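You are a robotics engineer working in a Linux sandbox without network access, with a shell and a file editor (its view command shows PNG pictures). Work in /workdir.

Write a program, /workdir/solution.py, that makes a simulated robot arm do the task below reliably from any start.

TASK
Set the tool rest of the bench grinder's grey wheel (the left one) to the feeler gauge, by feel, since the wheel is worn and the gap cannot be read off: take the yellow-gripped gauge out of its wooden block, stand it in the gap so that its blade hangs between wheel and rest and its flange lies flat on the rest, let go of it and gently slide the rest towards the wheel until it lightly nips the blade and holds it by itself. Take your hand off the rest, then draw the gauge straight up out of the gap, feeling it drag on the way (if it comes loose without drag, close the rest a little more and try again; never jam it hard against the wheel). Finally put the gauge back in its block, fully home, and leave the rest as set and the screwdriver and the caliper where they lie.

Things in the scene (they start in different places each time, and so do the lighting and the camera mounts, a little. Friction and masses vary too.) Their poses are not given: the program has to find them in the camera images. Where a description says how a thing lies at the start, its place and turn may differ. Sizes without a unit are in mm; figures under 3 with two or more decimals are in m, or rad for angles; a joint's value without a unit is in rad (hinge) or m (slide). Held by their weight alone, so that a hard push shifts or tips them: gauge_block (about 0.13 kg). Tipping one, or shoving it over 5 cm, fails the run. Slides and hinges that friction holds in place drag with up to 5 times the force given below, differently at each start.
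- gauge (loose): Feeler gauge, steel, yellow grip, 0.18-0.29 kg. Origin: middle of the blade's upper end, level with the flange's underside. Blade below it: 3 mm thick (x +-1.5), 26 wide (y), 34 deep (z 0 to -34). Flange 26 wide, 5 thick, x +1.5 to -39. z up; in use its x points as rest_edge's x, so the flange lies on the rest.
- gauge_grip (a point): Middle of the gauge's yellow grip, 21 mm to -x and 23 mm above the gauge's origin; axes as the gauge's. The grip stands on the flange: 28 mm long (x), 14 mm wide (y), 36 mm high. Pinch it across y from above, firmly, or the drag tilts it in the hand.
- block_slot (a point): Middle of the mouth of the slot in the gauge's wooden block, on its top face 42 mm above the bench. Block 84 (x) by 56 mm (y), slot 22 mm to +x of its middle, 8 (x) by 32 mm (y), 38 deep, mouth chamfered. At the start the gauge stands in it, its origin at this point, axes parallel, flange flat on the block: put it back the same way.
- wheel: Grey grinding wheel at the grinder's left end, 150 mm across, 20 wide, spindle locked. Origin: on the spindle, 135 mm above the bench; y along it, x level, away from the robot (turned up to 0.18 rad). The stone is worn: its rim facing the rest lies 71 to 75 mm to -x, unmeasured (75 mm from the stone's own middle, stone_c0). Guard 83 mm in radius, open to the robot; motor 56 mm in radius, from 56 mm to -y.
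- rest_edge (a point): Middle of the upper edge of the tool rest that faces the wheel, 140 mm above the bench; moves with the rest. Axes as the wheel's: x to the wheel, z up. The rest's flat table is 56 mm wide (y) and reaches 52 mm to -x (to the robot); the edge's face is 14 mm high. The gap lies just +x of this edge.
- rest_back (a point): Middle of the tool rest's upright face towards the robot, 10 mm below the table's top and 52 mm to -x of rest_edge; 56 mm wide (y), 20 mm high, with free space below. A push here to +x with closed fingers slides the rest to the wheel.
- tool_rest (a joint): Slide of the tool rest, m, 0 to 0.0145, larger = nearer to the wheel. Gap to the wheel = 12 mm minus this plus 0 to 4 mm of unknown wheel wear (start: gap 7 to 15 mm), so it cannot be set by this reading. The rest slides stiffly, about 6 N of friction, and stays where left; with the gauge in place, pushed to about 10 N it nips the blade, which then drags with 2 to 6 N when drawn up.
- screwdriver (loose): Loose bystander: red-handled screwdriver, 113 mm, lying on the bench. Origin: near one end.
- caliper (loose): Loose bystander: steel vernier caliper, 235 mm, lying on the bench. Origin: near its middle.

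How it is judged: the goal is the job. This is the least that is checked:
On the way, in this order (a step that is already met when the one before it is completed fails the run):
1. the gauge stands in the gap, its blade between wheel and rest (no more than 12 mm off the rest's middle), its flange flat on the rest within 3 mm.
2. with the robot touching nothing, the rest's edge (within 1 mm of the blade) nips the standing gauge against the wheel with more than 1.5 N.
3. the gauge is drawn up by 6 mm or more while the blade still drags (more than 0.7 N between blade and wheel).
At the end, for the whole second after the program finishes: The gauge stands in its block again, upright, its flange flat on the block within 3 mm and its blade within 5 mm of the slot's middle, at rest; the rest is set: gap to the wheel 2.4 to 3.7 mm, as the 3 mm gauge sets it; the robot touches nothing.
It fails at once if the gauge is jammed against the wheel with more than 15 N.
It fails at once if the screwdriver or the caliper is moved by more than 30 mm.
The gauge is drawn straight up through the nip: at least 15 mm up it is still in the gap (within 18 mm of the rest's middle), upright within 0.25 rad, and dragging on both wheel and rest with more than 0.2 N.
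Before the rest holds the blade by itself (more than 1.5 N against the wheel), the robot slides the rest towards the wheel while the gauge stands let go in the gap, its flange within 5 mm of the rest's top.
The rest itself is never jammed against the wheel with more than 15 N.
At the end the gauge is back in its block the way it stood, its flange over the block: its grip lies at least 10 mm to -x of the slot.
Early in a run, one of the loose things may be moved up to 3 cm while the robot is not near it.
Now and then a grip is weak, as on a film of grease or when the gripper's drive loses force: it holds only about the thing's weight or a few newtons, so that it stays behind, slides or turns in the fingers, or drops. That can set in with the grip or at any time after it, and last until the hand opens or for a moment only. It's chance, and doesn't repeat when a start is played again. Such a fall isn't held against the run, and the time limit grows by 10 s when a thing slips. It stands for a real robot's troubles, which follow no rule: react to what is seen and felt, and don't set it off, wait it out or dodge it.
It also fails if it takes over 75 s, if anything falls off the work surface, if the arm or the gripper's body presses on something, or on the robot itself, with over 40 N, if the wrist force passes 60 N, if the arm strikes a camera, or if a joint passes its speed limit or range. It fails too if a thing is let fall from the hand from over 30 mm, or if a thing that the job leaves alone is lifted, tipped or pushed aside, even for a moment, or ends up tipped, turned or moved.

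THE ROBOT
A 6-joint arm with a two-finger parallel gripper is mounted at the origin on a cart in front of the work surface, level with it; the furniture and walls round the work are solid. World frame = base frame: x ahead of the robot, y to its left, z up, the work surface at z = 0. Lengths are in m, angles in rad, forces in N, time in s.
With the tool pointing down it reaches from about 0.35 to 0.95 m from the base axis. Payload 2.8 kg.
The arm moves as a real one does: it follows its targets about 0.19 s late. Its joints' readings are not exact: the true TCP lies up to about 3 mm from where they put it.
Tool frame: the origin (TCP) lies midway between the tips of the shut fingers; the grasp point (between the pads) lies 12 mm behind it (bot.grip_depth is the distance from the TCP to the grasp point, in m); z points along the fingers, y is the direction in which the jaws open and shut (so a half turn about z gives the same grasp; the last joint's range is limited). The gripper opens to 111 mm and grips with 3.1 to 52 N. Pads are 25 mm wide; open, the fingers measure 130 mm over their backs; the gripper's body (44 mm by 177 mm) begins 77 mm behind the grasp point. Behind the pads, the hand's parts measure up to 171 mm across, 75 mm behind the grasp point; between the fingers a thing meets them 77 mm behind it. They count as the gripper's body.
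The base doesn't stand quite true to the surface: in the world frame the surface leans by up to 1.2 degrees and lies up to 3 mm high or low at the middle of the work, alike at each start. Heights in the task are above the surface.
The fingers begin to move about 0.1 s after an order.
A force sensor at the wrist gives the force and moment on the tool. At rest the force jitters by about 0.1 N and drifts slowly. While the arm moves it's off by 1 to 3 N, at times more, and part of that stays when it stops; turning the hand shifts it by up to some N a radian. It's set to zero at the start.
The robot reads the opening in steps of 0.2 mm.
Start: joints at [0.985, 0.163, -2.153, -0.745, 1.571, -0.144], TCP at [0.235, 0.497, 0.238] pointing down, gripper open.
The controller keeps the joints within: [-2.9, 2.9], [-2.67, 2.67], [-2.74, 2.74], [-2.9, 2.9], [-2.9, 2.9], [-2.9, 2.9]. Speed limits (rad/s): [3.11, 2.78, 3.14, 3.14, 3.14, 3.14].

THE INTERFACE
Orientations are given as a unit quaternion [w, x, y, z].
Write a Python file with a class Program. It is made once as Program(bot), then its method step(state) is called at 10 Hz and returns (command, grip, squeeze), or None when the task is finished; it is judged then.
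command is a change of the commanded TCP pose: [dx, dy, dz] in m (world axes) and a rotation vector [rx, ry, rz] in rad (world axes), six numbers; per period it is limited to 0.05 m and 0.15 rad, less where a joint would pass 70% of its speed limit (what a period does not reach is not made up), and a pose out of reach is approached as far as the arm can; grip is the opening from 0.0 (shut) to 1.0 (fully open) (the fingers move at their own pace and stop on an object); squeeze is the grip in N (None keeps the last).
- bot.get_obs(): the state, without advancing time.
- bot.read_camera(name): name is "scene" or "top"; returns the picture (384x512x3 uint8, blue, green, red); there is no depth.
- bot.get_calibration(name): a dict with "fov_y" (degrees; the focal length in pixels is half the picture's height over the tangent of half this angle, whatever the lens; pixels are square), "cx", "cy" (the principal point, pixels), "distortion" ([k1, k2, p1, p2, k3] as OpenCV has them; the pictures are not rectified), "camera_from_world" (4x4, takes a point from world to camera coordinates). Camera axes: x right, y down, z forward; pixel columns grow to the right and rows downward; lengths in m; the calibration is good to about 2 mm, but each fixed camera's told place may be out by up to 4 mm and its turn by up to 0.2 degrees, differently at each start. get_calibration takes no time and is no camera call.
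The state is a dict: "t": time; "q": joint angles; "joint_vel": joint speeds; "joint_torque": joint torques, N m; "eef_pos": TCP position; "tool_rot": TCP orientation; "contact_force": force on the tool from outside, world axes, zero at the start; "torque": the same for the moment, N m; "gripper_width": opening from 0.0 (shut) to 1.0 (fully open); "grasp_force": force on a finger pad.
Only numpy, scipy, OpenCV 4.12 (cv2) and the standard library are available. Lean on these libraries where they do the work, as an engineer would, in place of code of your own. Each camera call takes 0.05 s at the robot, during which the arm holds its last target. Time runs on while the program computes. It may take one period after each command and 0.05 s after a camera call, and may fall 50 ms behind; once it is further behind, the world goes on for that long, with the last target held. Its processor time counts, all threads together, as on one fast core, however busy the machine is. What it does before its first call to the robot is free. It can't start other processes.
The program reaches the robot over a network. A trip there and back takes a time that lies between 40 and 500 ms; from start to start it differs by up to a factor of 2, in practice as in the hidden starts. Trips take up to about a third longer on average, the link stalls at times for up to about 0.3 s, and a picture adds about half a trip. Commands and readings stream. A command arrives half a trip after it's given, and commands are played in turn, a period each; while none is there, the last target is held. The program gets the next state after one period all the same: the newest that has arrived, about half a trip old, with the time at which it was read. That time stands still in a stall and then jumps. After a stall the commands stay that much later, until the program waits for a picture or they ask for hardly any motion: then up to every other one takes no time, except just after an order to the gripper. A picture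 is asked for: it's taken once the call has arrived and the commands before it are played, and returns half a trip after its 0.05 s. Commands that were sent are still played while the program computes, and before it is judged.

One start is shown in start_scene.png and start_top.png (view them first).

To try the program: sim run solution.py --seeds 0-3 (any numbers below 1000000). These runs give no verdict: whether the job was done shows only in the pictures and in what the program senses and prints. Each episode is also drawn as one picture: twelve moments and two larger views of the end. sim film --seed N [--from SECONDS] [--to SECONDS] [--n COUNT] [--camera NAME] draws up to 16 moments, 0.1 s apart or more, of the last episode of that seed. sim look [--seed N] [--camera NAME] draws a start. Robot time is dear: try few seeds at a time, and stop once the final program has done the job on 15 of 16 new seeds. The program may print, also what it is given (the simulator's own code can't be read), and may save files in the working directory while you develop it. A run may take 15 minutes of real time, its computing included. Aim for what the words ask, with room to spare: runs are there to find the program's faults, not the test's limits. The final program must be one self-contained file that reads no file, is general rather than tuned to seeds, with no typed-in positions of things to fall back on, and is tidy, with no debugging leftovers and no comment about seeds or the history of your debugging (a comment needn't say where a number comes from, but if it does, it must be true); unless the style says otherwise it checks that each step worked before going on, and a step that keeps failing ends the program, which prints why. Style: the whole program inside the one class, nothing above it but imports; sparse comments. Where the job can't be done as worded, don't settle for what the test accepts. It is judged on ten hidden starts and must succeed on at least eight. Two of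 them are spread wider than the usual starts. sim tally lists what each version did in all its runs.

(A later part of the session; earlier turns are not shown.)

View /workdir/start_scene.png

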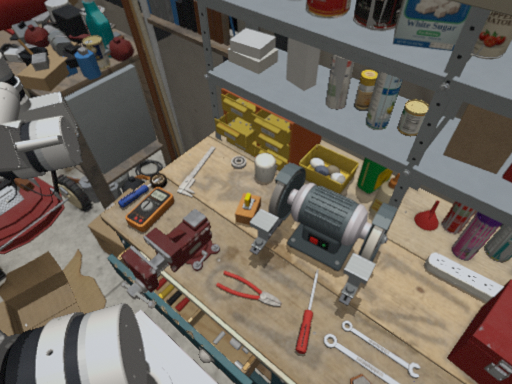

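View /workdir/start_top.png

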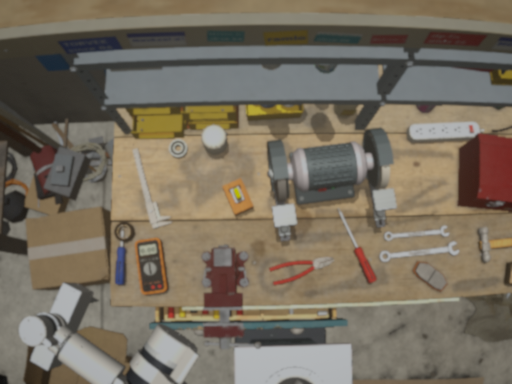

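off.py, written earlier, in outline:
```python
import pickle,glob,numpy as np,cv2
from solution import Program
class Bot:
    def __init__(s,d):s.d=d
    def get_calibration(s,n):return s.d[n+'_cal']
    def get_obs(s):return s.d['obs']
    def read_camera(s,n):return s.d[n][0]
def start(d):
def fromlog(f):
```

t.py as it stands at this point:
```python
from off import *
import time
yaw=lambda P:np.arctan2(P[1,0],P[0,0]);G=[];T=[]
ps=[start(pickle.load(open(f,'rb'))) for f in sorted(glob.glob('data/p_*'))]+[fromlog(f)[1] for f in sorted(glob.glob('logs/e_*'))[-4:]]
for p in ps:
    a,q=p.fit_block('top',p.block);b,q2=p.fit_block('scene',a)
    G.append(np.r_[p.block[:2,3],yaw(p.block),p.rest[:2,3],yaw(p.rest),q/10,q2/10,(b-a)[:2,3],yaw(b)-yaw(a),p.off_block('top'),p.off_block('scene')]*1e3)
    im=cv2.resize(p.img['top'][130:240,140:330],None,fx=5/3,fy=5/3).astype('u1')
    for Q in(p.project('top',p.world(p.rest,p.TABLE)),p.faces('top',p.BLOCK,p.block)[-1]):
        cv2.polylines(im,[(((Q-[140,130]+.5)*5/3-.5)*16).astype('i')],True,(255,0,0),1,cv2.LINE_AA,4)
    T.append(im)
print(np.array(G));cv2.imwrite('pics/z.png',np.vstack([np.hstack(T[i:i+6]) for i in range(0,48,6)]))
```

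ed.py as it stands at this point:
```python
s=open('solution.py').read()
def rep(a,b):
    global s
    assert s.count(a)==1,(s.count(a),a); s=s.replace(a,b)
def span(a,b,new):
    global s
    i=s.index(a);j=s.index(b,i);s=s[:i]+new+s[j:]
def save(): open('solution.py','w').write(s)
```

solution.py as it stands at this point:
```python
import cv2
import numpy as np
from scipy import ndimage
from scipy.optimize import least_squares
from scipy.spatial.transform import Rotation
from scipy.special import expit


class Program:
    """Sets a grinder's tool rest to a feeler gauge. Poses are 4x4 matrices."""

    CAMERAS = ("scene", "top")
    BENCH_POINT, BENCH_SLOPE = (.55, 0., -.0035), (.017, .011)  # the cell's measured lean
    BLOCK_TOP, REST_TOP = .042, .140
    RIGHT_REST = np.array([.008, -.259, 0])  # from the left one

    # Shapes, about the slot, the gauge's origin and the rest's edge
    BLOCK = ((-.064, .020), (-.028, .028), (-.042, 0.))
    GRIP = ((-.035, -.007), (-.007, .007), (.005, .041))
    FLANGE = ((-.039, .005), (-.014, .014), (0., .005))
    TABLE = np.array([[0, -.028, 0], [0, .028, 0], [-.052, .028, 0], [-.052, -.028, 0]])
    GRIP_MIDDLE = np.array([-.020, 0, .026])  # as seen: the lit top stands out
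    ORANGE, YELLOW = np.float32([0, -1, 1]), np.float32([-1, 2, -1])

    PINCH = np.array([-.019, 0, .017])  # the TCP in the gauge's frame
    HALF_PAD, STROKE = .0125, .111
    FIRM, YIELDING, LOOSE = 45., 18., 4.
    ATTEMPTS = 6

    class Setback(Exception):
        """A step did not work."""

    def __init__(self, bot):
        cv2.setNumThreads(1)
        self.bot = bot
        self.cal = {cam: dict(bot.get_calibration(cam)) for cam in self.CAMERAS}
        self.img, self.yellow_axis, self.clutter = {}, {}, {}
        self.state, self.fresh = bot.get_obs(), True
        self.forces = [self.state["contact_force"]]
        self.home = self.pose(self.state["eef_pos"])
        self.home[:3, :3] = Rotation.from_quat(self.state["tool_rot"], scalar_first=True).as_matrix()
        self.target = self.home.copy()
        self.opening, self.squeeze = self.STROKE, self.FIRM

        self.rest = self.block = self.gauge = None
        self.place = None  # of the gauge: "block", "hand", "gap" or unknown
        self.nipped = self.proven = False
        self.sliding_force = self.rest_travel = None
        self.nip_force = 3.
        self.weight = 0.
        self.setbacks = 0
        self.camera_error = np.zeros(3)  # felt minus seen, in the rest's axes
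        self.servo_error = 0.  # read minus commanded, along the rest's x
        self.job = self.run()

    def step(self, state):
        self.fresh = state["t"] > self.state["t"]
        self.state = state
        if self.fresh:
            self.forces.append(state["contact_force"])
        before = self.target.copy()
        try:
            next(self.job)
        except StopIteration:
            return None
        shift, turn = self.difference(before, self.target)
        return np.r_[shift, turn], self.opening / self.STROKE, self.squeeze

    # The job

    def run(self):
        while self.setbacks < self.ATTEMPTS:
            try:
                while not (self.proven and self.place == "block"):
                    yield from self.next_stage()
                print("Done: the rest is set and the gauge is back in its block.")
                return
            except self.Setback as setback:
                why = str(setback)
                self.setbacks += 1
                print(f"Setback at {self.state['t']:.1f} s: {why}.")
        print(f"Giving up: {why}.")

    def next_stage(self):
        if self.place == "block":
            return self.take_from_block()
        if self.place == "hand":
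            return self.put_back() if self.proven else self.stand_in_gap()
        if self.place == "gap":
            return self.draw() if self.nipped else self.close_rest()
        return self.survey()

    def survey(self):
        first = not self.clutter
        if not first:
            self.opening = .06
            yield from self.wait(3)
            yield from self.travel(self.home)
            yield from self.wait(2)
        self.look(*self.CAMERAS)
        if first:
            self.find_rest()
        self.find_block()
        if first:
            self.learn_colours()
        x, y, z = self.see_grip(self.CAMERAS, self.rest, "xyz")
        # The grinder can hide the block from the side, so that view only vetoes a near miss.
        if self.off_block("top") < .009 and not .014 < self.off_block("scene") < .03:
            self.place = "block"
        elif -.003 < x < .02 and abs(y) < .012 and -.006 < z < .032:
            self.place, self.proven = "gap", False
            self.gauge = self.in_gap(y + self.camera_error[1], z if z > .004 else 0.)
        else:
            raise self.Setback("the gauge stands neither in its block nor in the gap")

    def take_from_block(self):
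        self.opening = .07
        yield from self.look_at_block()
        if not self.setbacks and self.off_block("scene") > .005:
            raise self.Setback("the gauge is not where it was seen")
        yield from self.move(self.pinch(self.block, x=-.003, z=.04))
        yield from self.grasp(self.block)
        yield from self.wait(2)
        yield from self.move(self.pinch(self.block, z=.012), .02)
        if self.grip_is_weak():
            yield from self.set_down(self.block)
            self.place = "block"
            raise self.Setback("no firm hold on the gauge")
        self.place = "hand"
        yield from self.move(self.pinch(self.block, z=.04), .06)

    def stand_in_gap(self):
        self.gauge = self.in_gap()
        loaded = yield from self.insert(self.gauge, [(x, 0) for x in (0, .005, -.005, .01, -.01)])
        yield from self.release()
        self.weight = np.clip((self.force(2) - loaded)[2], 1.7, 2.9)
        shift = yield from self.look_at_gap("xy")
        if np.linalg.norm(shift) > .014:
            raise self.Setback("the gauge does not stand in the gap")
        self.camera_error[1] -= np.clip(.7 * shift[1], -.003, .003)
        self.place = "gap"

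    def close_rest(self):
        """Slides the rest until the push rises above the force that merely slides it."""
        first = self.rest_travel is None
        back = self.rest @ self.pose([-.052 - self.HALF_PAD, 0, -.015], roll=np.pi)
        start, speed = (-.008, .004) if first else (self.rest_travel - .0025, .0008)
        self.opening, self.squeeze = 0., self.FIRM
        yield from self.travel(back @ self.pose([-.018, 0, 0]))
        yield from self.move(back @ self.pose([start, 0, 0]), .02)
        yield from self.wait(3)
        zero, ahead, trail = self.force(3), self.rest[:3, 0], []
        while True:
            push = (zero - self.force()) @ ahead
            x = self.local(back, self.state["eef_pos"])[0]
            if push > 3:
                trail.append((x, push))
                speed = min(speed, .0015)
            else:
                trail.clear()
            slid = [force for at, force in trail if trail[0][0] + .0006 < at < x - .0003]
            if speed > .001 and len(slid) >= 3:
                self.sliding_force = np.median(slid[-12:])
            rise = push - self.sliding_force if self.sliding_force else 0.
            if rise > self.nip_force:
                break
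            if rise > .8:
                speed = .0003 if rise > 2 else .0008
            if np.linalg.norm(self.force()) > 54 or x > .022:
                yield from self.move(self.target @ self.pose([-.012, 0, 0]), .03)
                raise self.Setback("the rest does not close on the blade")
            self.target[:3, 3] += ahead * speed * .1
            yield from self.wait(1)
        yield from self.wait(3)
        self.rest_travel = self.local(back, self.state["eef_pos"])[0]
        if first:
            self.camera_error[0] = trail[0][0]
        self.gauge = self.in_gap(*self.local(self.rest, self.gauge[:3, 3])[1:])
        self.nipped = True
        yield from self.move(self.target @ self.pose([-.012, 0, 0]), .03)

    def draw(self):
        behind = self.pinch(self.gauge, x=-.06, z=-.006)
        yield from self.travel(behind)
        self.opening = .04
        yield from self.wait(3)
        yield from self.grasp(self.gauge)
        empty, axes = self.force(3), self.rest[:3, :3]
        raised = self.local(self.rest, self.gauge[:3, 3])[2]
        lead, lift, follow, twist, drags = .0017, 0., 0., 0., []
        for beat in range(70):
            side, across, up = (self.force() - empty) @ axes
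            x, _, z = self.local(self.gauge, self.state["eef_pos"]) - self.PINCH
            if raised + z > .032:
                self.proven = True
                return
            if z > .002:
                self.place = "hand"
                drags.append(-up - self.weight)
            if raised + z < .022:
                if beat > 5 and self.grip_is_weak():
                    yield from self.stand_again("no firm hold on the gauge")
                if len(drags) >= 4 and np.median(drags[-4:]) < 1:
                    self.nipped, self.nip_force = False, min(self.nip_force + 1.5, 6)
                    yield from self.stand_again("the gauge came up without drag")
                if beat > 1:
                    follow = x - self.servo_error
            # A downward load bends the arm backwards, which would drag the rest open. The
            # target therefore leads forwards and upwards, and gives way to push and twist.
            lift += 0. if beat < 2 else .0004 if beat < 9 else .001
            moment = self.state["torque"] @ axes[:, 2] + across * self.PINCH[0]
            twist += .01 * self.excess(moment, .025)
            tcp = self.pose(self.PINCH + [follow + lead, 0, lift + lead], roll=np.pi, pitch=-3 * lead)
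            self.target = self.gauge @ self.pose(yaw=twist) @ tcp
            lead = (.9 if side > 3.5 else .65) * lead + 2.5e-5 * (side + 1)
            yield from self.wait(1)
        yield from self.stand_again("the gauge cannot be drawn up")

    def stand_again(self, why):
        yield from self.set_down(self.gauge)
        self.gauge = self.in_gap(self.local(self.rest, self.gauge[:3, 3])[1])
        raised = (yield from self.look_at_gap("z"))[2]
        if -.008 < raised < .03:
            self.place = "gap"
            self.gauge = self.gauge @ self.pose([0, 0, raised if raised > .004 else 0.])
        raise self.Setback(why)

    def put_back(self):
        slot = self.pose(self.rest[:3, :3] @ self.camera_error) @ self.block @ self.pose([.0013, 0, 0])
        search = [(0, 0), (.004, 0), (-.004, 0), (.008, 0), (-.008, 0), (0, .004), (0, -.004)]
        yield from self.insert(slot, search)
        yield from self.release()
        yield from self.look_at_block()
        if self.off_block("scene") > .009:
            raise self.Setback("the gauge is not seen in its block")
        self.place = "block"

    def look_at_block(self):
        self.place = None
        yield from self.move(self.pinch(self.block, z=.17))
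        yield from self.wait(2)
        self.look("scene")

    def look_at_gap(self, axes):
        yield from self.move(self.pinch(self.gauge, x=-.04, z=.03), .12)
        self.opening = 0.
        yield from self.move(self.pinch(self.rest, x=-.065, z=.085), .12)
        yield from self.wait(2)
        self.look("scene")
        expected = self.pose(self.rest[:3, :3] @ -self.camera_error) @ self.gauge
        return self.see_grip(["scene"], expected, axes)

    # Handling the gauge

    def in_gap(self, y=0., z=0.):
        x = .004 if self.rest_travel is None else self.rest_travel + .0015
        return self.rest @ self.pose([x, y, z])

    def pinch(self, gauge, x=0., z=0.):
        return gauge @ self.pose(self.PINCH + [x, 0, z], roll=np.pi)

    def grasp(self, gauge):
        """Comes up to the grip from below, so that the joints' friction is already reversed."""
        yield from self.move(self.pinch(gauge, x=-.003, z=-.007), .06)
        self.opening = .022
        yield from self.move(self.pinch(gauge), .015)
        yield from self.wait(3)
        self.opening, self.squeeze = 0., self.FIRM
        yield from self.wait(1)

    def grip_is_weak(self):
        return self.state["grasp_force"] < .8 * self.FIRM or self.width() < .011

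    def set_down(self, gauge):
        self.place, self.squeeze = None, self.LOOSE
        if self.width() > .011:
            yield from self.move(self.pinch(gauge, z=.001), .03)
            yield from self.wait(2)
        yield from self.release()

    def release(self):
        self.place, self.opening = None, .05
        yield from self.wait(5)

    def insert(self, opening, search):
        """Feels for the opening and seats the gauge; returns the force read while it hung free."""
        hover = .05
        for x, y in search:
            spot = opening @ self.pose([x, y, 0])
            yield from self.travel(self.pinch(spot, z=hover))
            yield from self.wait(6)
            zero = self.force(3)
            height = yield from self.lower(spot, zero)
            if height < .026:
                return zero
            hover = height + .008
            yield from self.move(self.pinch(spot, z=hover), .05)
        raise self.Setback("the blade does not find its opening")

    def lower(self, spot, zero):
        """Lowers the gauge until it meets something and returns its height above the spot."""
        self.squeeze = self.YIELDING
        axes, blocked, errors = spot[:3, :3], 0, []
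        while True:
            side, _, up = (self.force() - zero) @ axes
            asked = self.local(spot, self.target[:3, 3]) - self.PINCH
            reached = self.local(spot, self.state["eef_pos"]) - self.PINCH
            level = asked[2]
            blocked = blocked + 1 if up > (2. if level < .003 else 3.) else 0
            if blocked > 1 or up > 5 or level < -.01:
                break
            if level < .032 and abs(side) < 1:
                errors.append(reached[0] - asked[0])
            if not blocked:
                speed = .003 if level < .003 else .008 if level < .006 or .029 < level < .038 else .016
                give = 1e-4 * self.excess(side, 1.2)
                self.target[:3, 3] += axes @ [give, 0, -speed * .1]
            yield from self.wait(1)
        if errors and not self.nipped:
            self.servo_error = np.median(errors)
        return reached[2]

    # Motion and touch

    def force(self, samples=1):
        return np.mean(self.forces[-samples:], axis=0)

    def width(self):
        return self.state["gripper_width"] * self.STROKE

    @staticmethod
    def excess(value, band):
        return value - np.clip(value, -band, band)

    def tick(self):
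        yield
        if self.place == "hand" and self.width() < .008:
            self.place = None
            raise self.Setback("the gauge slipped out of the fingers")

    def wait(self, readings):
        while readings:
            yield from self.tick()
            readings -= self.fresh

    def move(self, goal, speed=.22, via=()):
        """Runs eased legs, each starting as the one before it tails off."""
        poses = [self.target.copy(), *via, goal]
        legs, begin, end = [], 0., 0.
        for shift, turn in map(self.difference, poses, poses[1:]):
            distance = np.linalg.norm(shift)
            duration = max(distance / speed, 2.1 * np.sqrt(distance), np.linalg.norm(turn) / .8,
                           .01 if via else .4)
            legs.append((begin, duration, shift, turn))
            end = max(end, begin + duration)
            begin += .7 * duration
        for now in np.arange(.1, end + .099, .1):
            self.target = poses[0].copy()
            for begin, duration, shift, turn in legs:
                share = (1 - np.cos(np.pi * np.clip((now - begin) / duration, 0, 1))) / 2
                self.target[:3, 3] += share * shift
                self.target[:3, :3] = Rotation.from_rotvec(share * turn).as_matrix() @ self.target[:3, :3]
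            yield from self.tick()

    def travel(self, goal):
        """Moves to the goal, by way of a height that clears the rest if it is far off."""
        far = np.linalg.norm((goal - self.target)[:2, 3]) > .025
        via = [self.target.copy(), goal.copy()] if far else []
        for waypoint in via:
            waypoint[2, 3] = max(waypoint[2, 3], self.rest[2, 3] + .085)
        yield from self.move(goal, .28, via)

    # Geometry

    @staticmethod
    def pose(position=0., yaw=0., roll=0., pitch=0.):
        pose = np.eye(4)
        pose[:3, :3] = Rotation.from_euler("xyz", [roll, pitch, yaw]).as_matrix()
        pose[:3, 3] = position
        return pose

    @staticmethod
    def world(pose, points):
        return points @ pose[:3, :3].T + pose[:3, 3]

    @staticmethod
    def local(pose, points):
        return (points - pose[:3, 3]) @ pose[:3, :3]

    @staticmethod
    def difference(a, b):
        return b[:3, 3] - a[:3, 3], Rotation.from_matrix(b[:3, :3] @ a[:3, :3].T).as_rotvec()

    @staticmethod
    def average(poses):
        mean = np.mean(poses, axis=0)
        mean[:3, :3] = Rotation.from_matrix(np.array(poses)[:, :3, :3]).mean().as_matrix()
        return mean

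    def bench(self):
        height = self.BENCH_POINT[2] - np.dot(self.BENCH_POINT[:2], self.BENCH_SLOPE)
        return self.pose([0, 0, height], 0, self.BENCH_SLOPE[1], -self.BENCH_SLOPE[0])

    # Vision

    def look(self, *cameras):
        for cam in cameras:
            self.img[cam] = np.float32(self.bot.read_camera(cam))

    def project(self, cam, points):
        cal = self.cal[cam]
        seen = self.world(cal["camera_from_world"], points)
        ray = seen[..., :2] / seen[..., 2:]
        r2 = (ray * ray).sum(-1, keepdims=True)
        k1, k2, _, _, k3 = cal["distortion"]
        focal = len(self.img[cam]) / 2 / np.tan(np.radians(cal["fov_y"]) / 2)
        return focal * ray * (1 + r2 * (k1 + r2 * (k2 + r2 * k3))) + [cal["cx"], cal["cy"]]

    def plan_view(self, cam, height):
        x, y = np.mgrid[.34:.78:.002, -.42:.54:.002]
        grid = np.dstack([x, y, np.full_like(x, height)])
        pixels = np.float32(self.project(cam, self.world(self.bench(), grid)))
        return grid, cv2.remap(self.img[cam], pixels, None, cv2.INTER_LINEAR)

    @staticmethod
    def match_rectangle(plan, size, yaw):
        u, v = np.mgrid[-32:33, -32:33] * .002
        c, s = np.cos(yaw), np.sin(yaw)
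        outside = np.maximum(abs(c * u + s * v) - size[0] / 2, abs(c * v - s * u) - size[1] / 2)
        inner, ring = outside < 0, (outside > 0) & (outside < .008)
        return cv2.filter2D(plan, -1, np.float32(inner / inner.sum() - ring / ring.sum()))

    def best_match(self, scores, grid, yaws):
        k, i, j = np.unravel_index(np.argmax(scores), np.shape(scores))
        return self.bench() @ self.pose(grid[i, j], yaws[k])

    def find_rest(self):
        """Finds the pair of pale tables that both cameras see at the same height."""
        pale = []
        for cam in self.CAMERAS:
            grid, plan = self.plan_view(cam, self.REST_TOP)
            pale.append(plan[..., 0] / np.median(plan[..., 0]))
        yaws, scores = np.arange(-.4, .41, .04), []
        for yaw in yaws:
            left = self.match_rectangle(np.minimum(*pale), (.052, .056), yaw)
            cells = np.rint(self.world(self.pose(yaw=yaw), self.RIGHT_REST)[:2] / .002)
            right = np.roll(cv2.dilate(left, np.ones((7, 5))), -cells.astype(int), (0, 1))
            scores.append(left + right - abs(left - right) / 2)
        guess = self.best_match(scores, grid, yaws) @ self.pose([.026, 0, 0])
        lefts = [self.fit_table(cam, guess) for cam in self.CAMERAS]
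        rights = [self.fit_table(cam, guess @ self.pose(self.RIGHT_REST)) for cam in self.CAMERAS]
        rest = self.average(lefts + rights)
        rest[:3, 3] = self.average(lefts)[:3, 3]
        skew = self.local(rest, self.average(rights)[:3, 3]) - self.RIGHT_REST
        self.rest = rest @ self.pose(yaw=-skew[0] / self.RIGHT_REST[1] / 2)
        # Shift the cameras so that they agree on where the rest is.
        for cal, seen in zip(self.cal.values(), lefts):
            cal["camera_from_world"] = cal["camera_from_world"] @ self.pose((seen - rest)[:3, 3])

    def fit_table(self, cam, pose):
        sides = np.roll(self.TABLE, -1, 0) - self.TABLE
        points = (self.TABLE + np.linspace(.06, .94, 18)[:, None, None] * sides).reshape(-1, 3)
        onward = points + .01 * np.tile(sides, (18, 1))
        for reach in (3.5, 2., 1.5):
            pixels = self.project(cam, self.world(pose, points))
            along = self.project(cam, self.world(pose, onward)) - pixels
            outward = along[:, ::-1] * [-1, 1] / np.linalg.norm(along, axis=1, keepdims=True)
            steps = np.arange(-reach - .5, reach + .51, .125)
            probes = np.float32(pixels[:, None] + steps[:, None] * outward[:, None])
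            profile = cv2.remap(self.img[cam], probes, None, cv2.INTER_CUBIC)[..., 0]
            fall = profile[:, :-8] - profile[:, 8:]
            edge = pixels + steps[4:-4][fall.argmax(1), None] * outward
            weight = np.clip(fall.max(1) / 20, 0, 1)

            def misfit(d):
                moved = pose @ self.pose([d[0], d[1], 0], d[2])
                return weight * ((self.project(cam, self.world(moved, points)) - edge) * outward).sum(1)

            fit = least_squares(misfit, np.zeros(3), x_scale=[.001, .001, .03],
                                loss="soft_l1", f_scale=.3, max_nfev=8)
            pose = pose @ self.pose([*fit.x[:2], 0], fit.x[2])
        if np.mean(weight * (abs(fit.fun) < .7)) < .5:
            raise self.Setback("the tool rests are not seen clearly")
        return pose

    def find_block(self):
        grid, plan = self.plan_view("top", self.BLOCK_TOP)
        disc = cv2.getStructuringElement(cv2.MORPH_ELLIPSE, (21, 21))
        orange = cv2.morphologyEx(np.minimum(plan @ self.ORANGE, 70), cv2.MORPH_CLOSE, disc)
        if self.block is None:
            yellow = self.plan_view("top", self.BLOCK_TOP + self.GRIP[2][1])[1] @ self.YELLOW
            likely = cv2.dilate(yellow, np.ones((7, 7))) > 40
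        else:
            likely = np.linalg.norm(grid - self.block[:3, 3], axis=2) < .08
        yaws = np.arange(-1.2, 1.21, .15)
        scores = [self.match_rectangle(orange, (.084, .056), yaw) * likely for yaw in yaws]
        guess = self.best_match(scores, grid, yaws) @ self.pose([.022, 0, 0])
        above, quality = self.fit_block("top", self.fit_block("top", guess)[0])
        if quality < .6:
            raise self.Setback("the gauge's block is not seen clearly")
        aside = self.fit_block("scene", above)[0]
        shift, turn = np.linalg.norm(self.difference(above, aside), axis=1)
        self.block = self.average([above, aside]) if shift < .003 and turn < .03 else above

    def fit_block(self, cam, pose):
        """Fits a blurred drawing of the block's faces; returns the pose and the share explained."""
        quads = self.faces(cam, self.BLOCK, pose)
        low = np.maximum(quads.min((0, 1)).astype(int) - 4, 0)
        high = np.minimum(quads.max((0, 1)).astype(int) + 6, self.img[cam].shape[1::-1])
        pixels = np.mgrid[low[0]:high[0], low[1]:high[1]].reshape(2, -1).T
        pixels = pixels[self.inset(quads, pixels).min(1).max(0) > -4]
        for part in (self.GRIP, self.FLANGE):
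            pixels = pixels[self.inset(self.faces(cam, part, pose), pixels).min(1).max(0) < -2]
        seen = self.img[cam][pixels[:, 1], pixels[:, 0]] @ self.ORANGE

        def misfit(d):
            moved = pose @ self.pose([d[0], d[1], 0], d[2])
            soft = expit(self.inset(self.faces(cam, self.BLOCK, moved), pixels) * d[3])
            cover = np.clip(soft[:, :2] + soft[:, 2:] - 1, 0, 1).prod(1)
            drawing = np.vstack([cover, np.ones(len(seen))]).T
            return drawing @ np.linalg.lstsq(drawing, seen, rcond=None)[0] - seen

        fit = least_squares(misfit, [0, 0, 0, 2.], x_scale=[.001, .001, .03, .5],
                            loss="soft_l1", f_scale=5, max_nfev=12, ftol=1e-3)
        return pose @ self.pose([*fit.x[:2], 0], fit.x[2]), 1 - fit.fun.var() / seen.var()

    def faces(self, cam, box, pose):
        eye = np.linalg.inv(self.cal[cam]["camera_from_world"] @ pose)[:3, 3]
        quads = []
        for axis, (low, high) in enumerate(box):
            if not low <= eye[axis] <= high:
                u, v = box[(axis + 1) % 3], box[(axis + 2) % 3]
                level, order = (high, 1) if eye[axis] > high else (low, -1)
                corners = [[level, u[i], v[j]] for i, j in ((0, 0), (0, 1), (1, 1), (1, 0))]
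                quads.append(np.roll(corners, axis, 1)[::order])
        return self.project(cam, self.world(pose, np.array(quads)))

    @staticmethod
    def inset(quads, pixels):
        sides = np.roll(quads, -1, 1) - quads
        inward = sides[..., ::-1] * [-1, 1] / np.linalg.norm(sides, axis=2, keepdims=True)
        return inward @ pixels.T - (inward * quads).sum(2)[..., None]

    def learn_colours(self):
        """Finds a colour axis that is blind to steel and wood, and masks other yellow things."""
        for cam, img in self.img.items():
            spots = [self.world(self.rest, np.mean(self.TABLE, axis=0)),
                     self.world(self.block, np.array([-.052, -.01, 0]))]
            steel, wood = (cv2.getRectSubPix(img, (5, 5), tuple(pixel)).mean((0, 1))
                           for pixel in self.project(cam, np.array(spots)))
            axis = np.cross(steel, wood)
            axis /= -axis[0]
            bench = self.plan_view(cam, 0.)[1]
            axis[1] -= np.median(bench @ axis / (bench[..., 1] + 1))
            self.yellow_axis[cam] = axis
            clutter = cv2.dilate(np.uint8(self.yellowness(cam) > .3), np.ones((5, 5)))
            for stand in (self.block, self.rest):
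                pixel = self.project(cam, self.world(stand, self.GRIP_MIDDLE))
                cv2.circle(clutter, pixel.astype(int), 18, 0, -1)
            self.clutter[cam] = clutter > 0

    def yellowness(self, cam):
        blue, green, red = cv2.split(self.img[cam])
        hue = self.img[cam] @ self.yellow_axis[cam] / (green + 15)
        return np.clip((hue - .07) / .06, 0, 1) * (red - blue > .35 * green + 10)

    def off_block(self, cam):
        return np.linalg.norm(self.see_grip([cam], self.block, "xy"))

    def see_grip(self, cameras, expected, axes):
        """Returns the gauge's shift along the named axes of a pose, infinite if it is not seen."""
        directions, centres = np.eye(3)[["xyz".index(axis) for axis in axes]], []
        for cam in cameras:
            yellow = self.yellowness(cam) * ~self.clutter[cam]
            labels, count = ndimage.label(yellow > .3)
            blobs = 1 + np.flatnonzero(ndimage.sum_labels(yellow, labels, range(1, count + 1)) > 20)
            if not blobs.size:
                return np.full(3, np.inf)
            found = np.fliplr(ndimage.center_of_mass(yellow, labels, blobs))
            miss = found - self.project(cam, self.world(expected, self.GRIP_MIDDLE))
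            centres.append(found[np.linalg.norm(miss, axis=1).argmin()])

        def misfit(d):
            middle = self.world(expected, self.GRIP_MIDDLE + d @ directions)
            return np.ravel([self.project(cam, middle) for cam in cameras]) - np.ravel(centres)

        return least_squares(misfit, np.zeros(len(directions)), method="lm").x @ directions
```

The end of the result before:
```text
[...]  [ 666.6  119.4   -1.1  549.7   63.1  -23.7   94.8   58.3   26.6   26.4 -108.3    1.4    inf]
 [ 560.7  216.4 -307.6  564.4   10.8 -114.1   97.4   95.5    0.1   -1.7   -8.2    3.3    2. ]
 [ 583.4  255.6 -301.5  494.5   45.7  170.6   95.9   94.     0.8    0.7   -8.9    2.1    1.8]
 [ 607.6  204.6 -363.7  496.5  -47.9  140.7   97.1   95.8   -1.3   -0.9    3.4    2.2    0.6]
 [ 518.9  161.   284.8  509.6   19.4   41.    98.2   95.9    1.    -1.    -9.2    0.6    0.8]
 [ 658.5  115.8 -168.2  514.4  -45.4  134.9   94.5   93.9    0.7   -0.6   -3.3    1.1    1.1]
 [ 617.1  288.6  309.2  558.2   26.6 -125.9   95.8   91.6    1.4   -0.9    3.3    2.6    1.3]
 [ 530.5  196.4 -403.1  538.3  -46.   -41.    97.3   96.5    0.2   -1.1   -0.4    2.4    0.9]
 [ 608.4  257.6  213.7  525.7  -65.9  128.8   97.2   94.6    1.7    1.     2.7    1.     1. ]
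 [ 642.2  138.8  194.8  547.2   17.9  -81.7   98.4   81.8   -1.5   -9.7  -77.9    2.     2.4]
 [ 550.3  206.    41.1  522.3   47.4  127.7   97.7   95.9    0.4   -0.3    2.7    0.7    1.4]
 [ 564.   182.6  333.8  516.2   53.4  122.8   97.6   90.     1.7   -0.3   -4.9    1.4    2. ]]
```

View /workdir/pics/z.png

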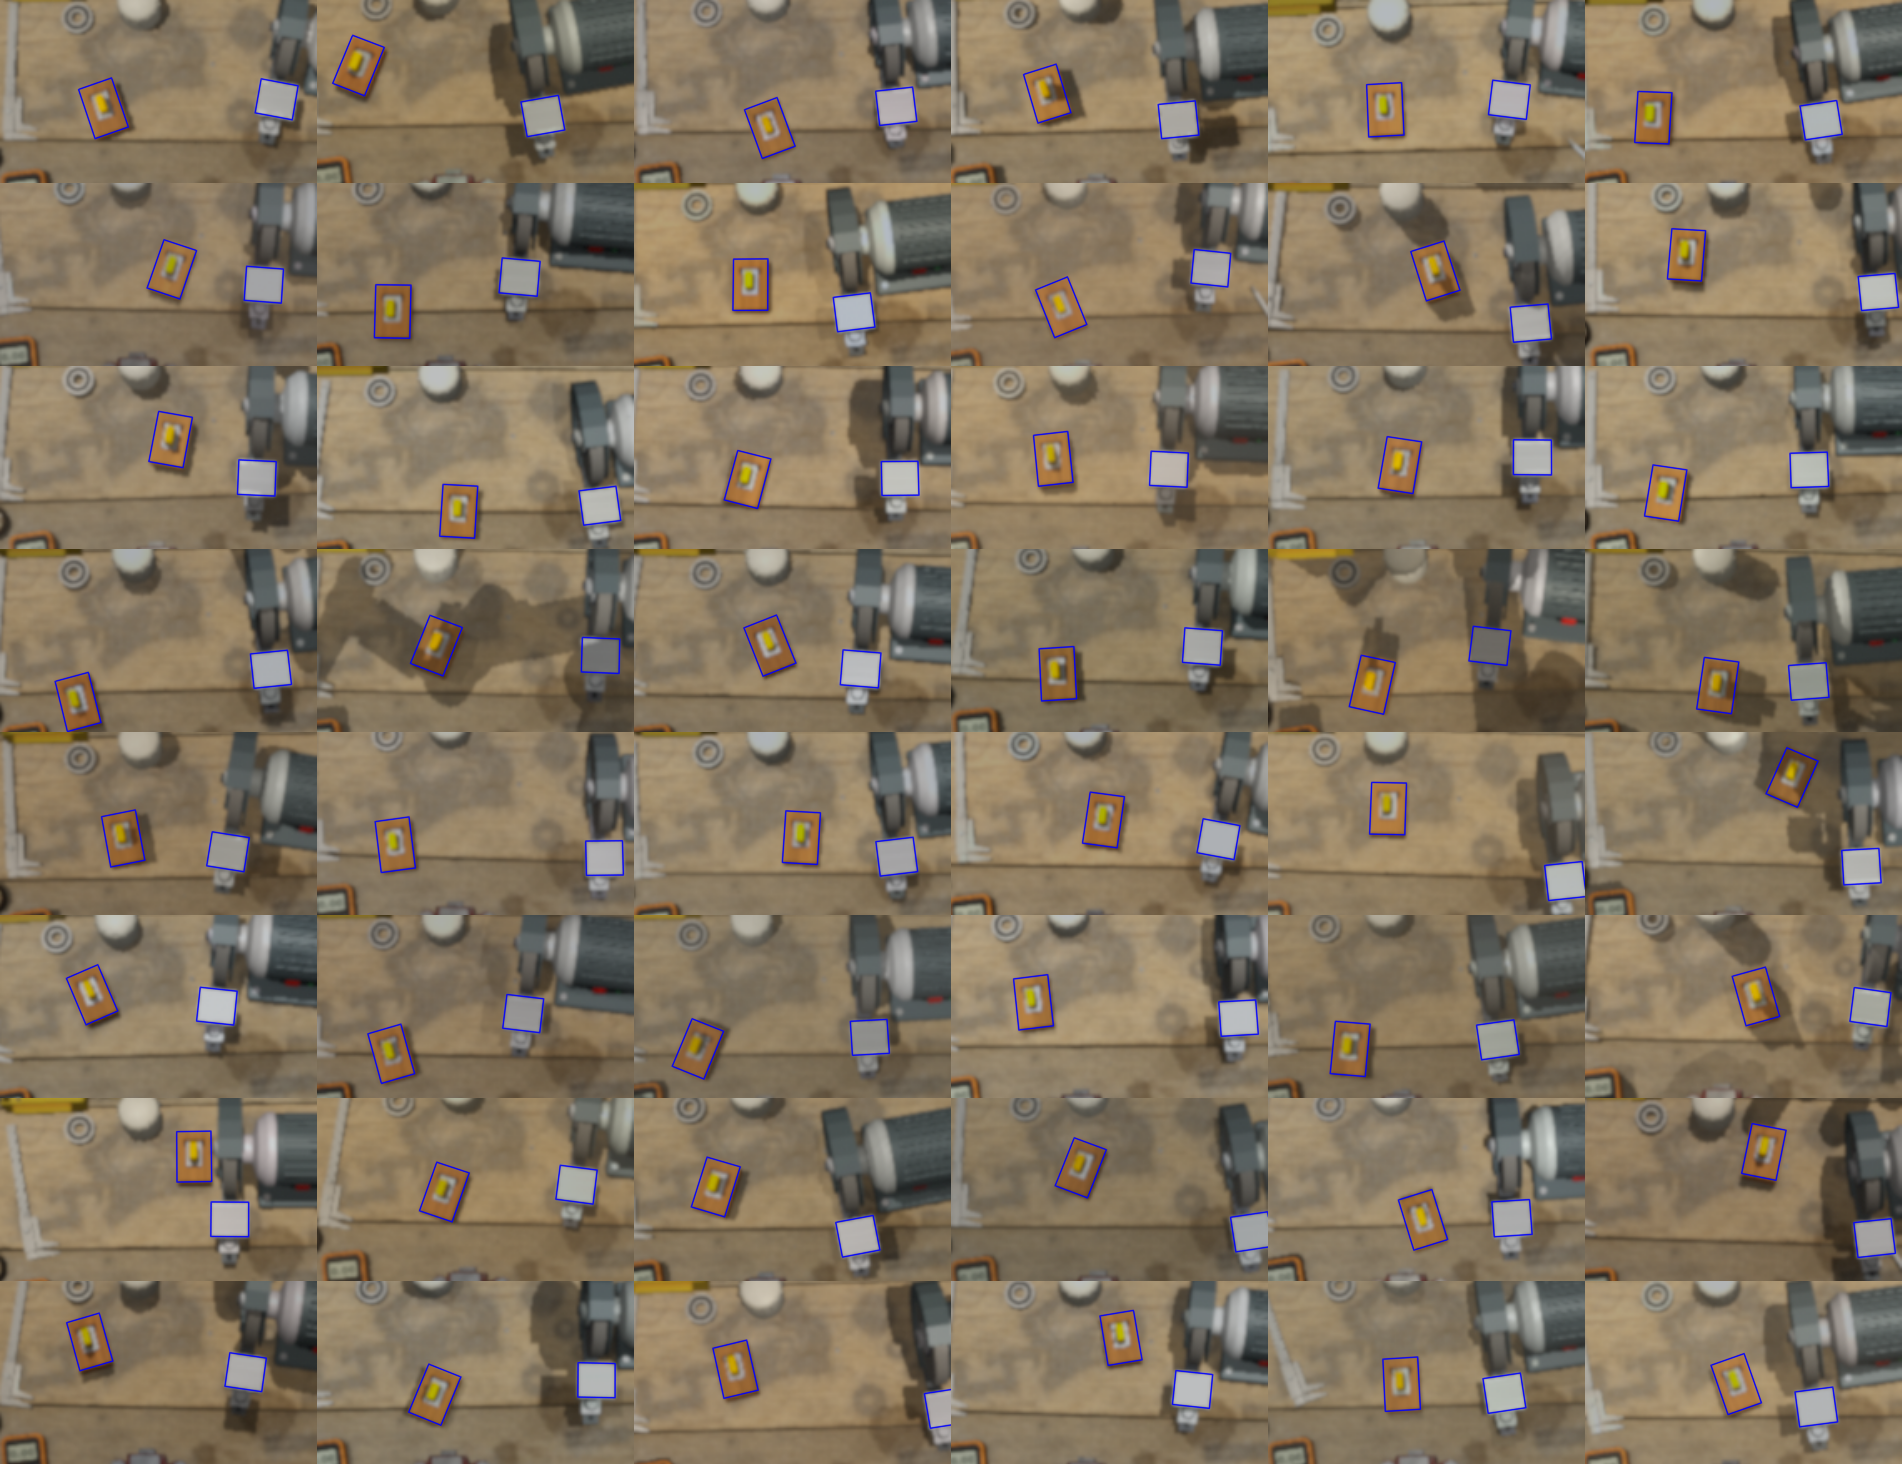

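```bash
cd /workdir; cat > t.py <<'E'
from off import *
fs=sorted(glob.glob('data/p_*'));ps=[start(pickle.load(open(f,'rb'))) for f in fs]+[fromlog(f)[1] for f in sorted(glob.glob('logs/e_*'))[-4:]]
R=[]
for i,p in enumerate(ps):
    c=p.local(p.rest,p.world(p.block,p.PINCH+np.array([[.022,-.0885,0],[-.022,-.0885,0]])))
    R.append(np.r_[i,c[c[:,1].argmin(),:2]*1e3,p.block[:2,3]*1e3])
R=np.array(R);print(R[R[:,2].argsort()][:12])
p=ps[0];cv2.imwrite('pics/z.png',np.hstack([cv2.resize(p.img['scene'][0:240,180:420],None,fx=4,fy=4,interpolation=2),cv2.resize(p.img['top'][0:240,60:300],None,fx=4,fy=4,interpolation=2)]))
p=ps[36];cv2.imwrite('pics/y.png',np.hstack([cv2.resize(p.img['scene'][130:250,220:340],None,fx=7,fy=7,interpolation=2),cv2.resize(p.img['top'][120:240,210:330],None,fx=7,fy=7,interpolation=2)]))
for y in (0,.018,.028): print(y,(p.project('top',p.world(p.rest,np.array([[.084,y,-.005],[.084,y,.078]])))-[210,120]+.5)*7+[840,0])
E
python3 t.py
```

View /workdir/pics/z.png

View /workdir/pics/y.png

```text
[[ 36.   74.9 -31.4 666.6 119.4]
 [ 29.  118.1   5.8 651.   85.2]
 [ 47.   40.   26.4 564.  182.6]
 [ 45.   68.   30.7 642.2 138.8]
 [ 40.   -5.   44.3 518.9 161. ]
 [ 10.   84.1  44.5 604.5 154.4]
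 [ 12.   56.6  46.4 610.  151.9]
 [ 26.   44.6  47.8 571.8 146.6]
 [ 23.   -2.4  48.8 521.4 188.3]
 [  6.    5.7  52.1 581.9 125.1]
 [ 41.  139.2  54.1 658.5 115.8]
 [ 20.   38.1  55.8 591.7 203.1]]
0 [[1316.7  280.3]
 [1319.7  223.1]]
0.018 [[1266.9  280. ]
 [1266.5  222.8]]
0.028 [[1239.2  279.8]
 [1237.   222.6]]
[ WARN:0@15.842] global loadsave.cpp:1063 imwrite_ Unsupported depth image for selected encoder is fallbacked to CV_8U.
```

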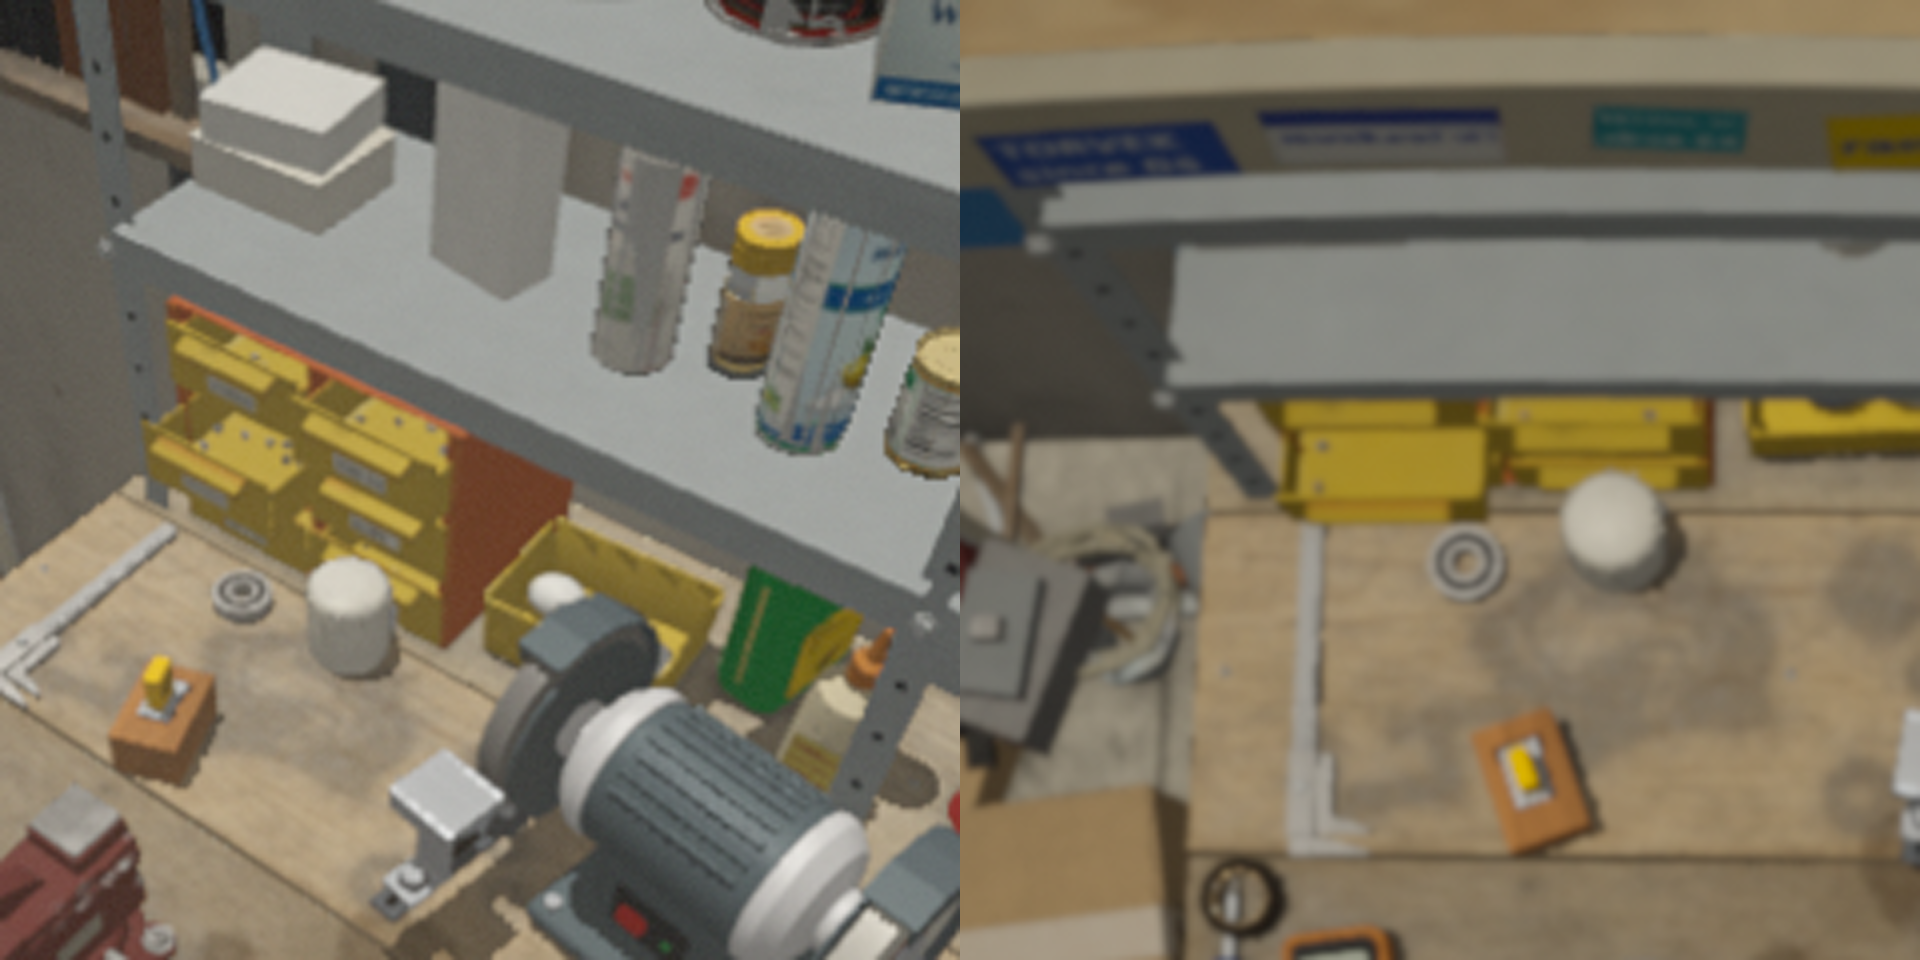

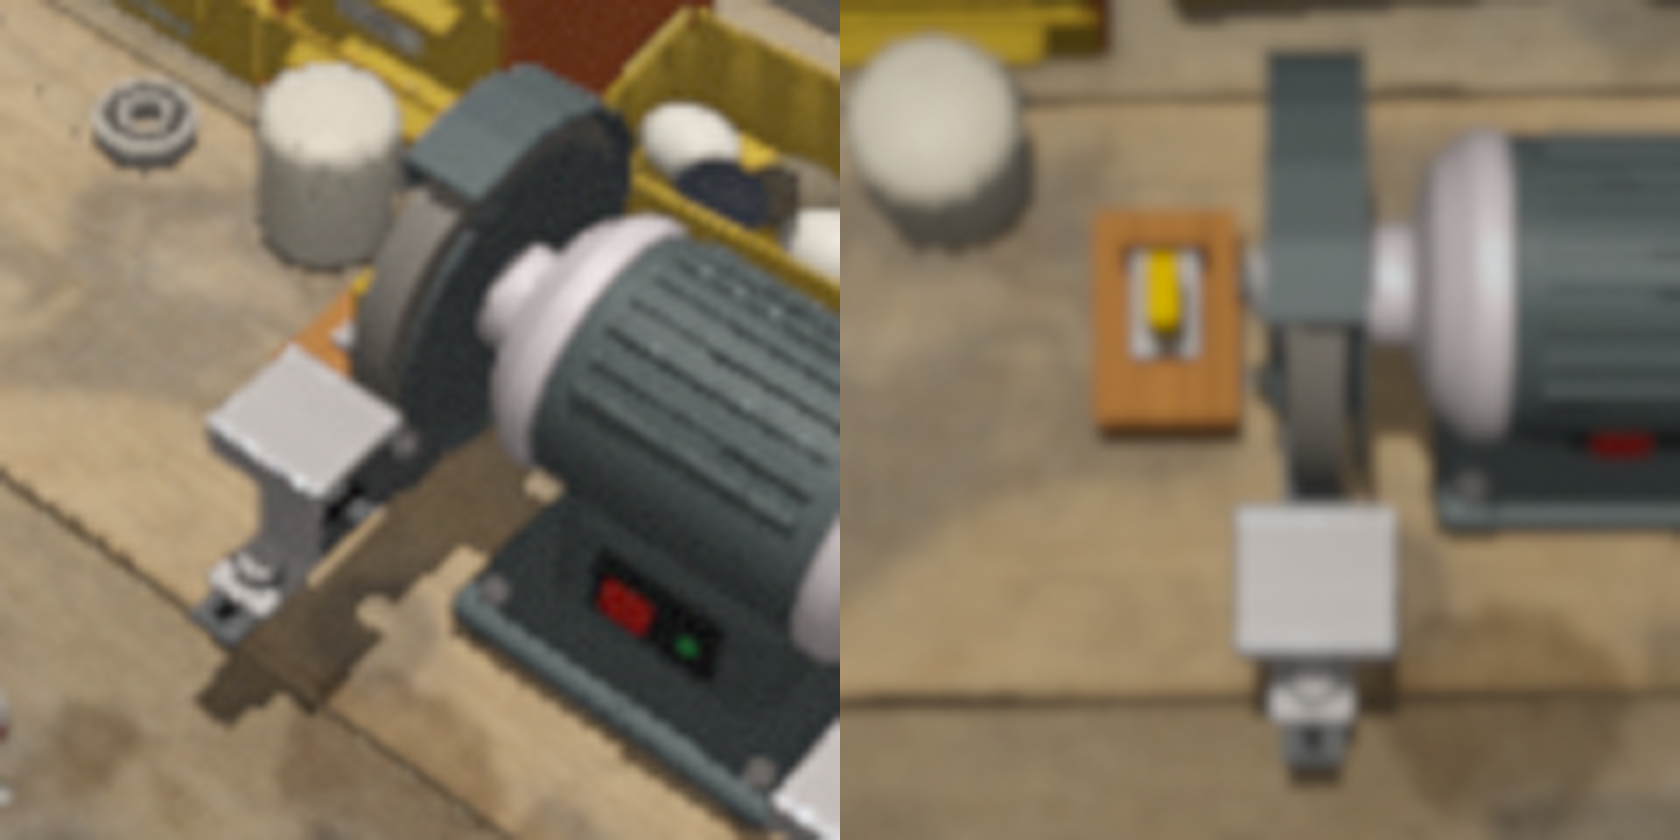

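```bash
cd /workdir; python3 - <<'E'
from ed import *
rep("""    PINCH = np.array([-.019, 0, .017])  # the TCP in the gauge's frame
""","""    # The TCP in the gauge's frame, for the pinch across y and for the crosswise one
    PINCH, CROSS_PINCH = np.array([-.019, 0, .017]), np.array([-.021, 0, .022])
""")
rep("""        self.home = self.pose(self.state["eef_pos"])
        self.home[:3, :3] = Rotation.from_quat(self.state["tool_rot"], scalar_first=True).as_matrix()
        self.target = self.home.copy()
        self.opening, self.squeeze = self.STROKE, self.FIRM
""","""        self.home = self.pose(self.state["eef_pos"], roll=np.pi)
        self.target = self.home.copy()
        self.target[:3, :3] = Rotation.from_quat(self.state["tool_rot"], scalar_first=True).as_matrix()
        self.opening, self.squeeze = self.STROKE, self.FIRM
        self.crosswise = 0  # quarter turns of the hand on the grip
""")
rep("self.nipped = self.proven = False","self.nipped = self.proven = self.side_view = False")
rep("""            self.place = "block"
        elif""","""            self.place, self.side_view = "block", self.off_block("scene") < .004
        elif""")
rep("            self.opening = .06\n","            self.opening = .034\n")
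rep("""        self.opening = .07
        yield from self.look_at_block()
        if not self.setbacks and self.off_block("scene") > .005:""","""        self.opening, self.crosswise = .05, int(self.block_is_cramped())
        yield from self.look_at_block()
        if self.side_view and self.off_block("scene") > (.01 if self.setbacks else .006):""")
rep("""        self.opening, self.squeeze = 0., self.FIRM
        yield from self.travel(back""","""        self.opening, self.squeeze, self.crosswise = 0., self.FIRM, 0
        yield from self.travel(back""")
span("        slot = self.pose(self.rest","        yield from self.release()",'''        if self.block_is_cramped() and not self.crosswise:
            yield from self.change_grip()
        slot = self.pose(self.rest[:3, :3] @ self.camera_error) @ self.block
        search = [(0, 0), (.004, 0), (-.004, 0), (0, .004), (0, -.004), (.008, 0), (-.008, 0)]
        yield from self.insert(slot @ self.pose([.001, 0, 0]), search)
''')
rep("""    def look_at_block(self):""",'''    def change_grip(self):
        """Hangs the gauge on the rest's left side and takes it again crosswise."""
        perch = self.rest @ self.pose([self.rest_travel - .034, .037, 0], yaw=np.pi / 2)
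        yield from self.insert(perch, [(0, 0)], hover=.015)
        yield from self.release()
        yield from self.move(self.pinch(perch, z=.045))
        self.opening, self.crosswise = .045, -1
        yield from self.move(self.pinch(perch, z=.035))
        yield from self.grasp(perch)
        yield from self.wait(2)
        self.place = "hand"

    def block_is_cramped(self):
        """Whether the gripper's body only fits between block and grinder when turned crosswise."""
        corners = np.array([[1, 1, 0], [1, -1, 0], [-1, 1, 0], [-1, -1, 0]])
        straight, crosswise = (
            self.local(self.rest, self.world(self.block, self.PINCH + corners * half))[:, 1].min()
            for half in ([.022, .0885, 0], [.0885, .022, 0]))
        if max(straight, crosswise) < .02:
            raise self.Setback("the block stands too close to the grinder for the hand")
        return straight < min(.028, crosswise)

    def look_at_block(self):''')
rep("""        yield from self.move(self.pinch(self.gauge, x=-.04, z=.03), .12)
        self.opening = 0.
""","""        yield from self.move(self.pinch(self.gauge, x=0 if self.crosswise else -.04, z=.035), .12)
        self.opening, self.crosswise = 0., 0
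""")
rep("""    def pinch(self, gauge, x=0., z=0.):
        return gauge @ self.pose(self.PINCH + [x, 0, z], roll=np.pi)
""","""    def pinch(self, gauge, x=0., z=0.):
        tcp = self.CROSS_PINCH if self.crosswise else self.PINCH
        return gauge @ self.pose(tcp + [x, 0, z], yaw=self.crosswise * np.pi / 2, roll=np.pi)
""")
rep("self.opening = .022\n","self.opening = .042 if self.crosswise else .022\n")
rep("self.place, self.opening = None, .05","self.place, self.opening = None, .033")
rep("def insert(self, opening, search):","def insert(self, opening, search, hover=.05):")
rep("        hover = .05\n","")
rep("""        axes, blocked, errors = spot[:3, :3], 0, []
""","""        axes, seated, blocked, errors = spot[:3, :3], self.pinch(spot)[:3, 3], 0, []
""")
rep("self.local(spot, self.target[:3, 3]) - self.PINCH","(self.target[:3, 3] - seated) @ axes")
rep("""self.local(spot, self.state["eef_pos"]) - self.PINCH""","""(self.state["eef_pos"] - seated) @ axes""")
span("    def travel","        for waypoint",'''    def travel(self, goal):
        """Moves to the goal; if it is far off, above the rest and round the front of the wheel."""
        via = []
        if np.linalg.norm((goal - self.target)[:2, 3]) > .025:
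            via = [self.target.copy(), goal.copy()]
            inner, outer = sorted((self.local(self.rest, end[:3, 3]) for end in via), key=lambda p: p[1])
            if inner[1] < .04 < outer[1] and outer[0] - inner[0] > .3 * outer[1]:
                via.insert(1, self.average(via))
                via[1][:3, 3] = self.world(self.rest, np.array([inner[0], min(outer[1], .07), 0]))
''')
rep("""            return np.full(3, np.inf)""","""            return np.full(3, np.inf)""")
save()
E
python3 - <<'E'
import pickle,glob,subprocess,cv2,numpy as np,os
os.chdir('/workdir');fs=sorted(glob.glob('data/p_*'));ims={i:pickle.load(open(fs[i],'rb'))['top'][0].astype('f') for i in(29,36,22,41)}
for s in list(range(108,112))+list(range(116,120))+list(range(123,132)):
    f=subprocess.run(['sim','look','--seed',str(s),'--camera','top'],capture_output=True,text=True).stdout.split()[-1];a=cv2.imread(f);os.remove(f)
    for i,b in ims.items():
        if abs(a-b).mean()<4:print(i,'seed',s)
E
```

```text
22 seed 111
29 seed 117
36 seed 124
41 seed 129
```

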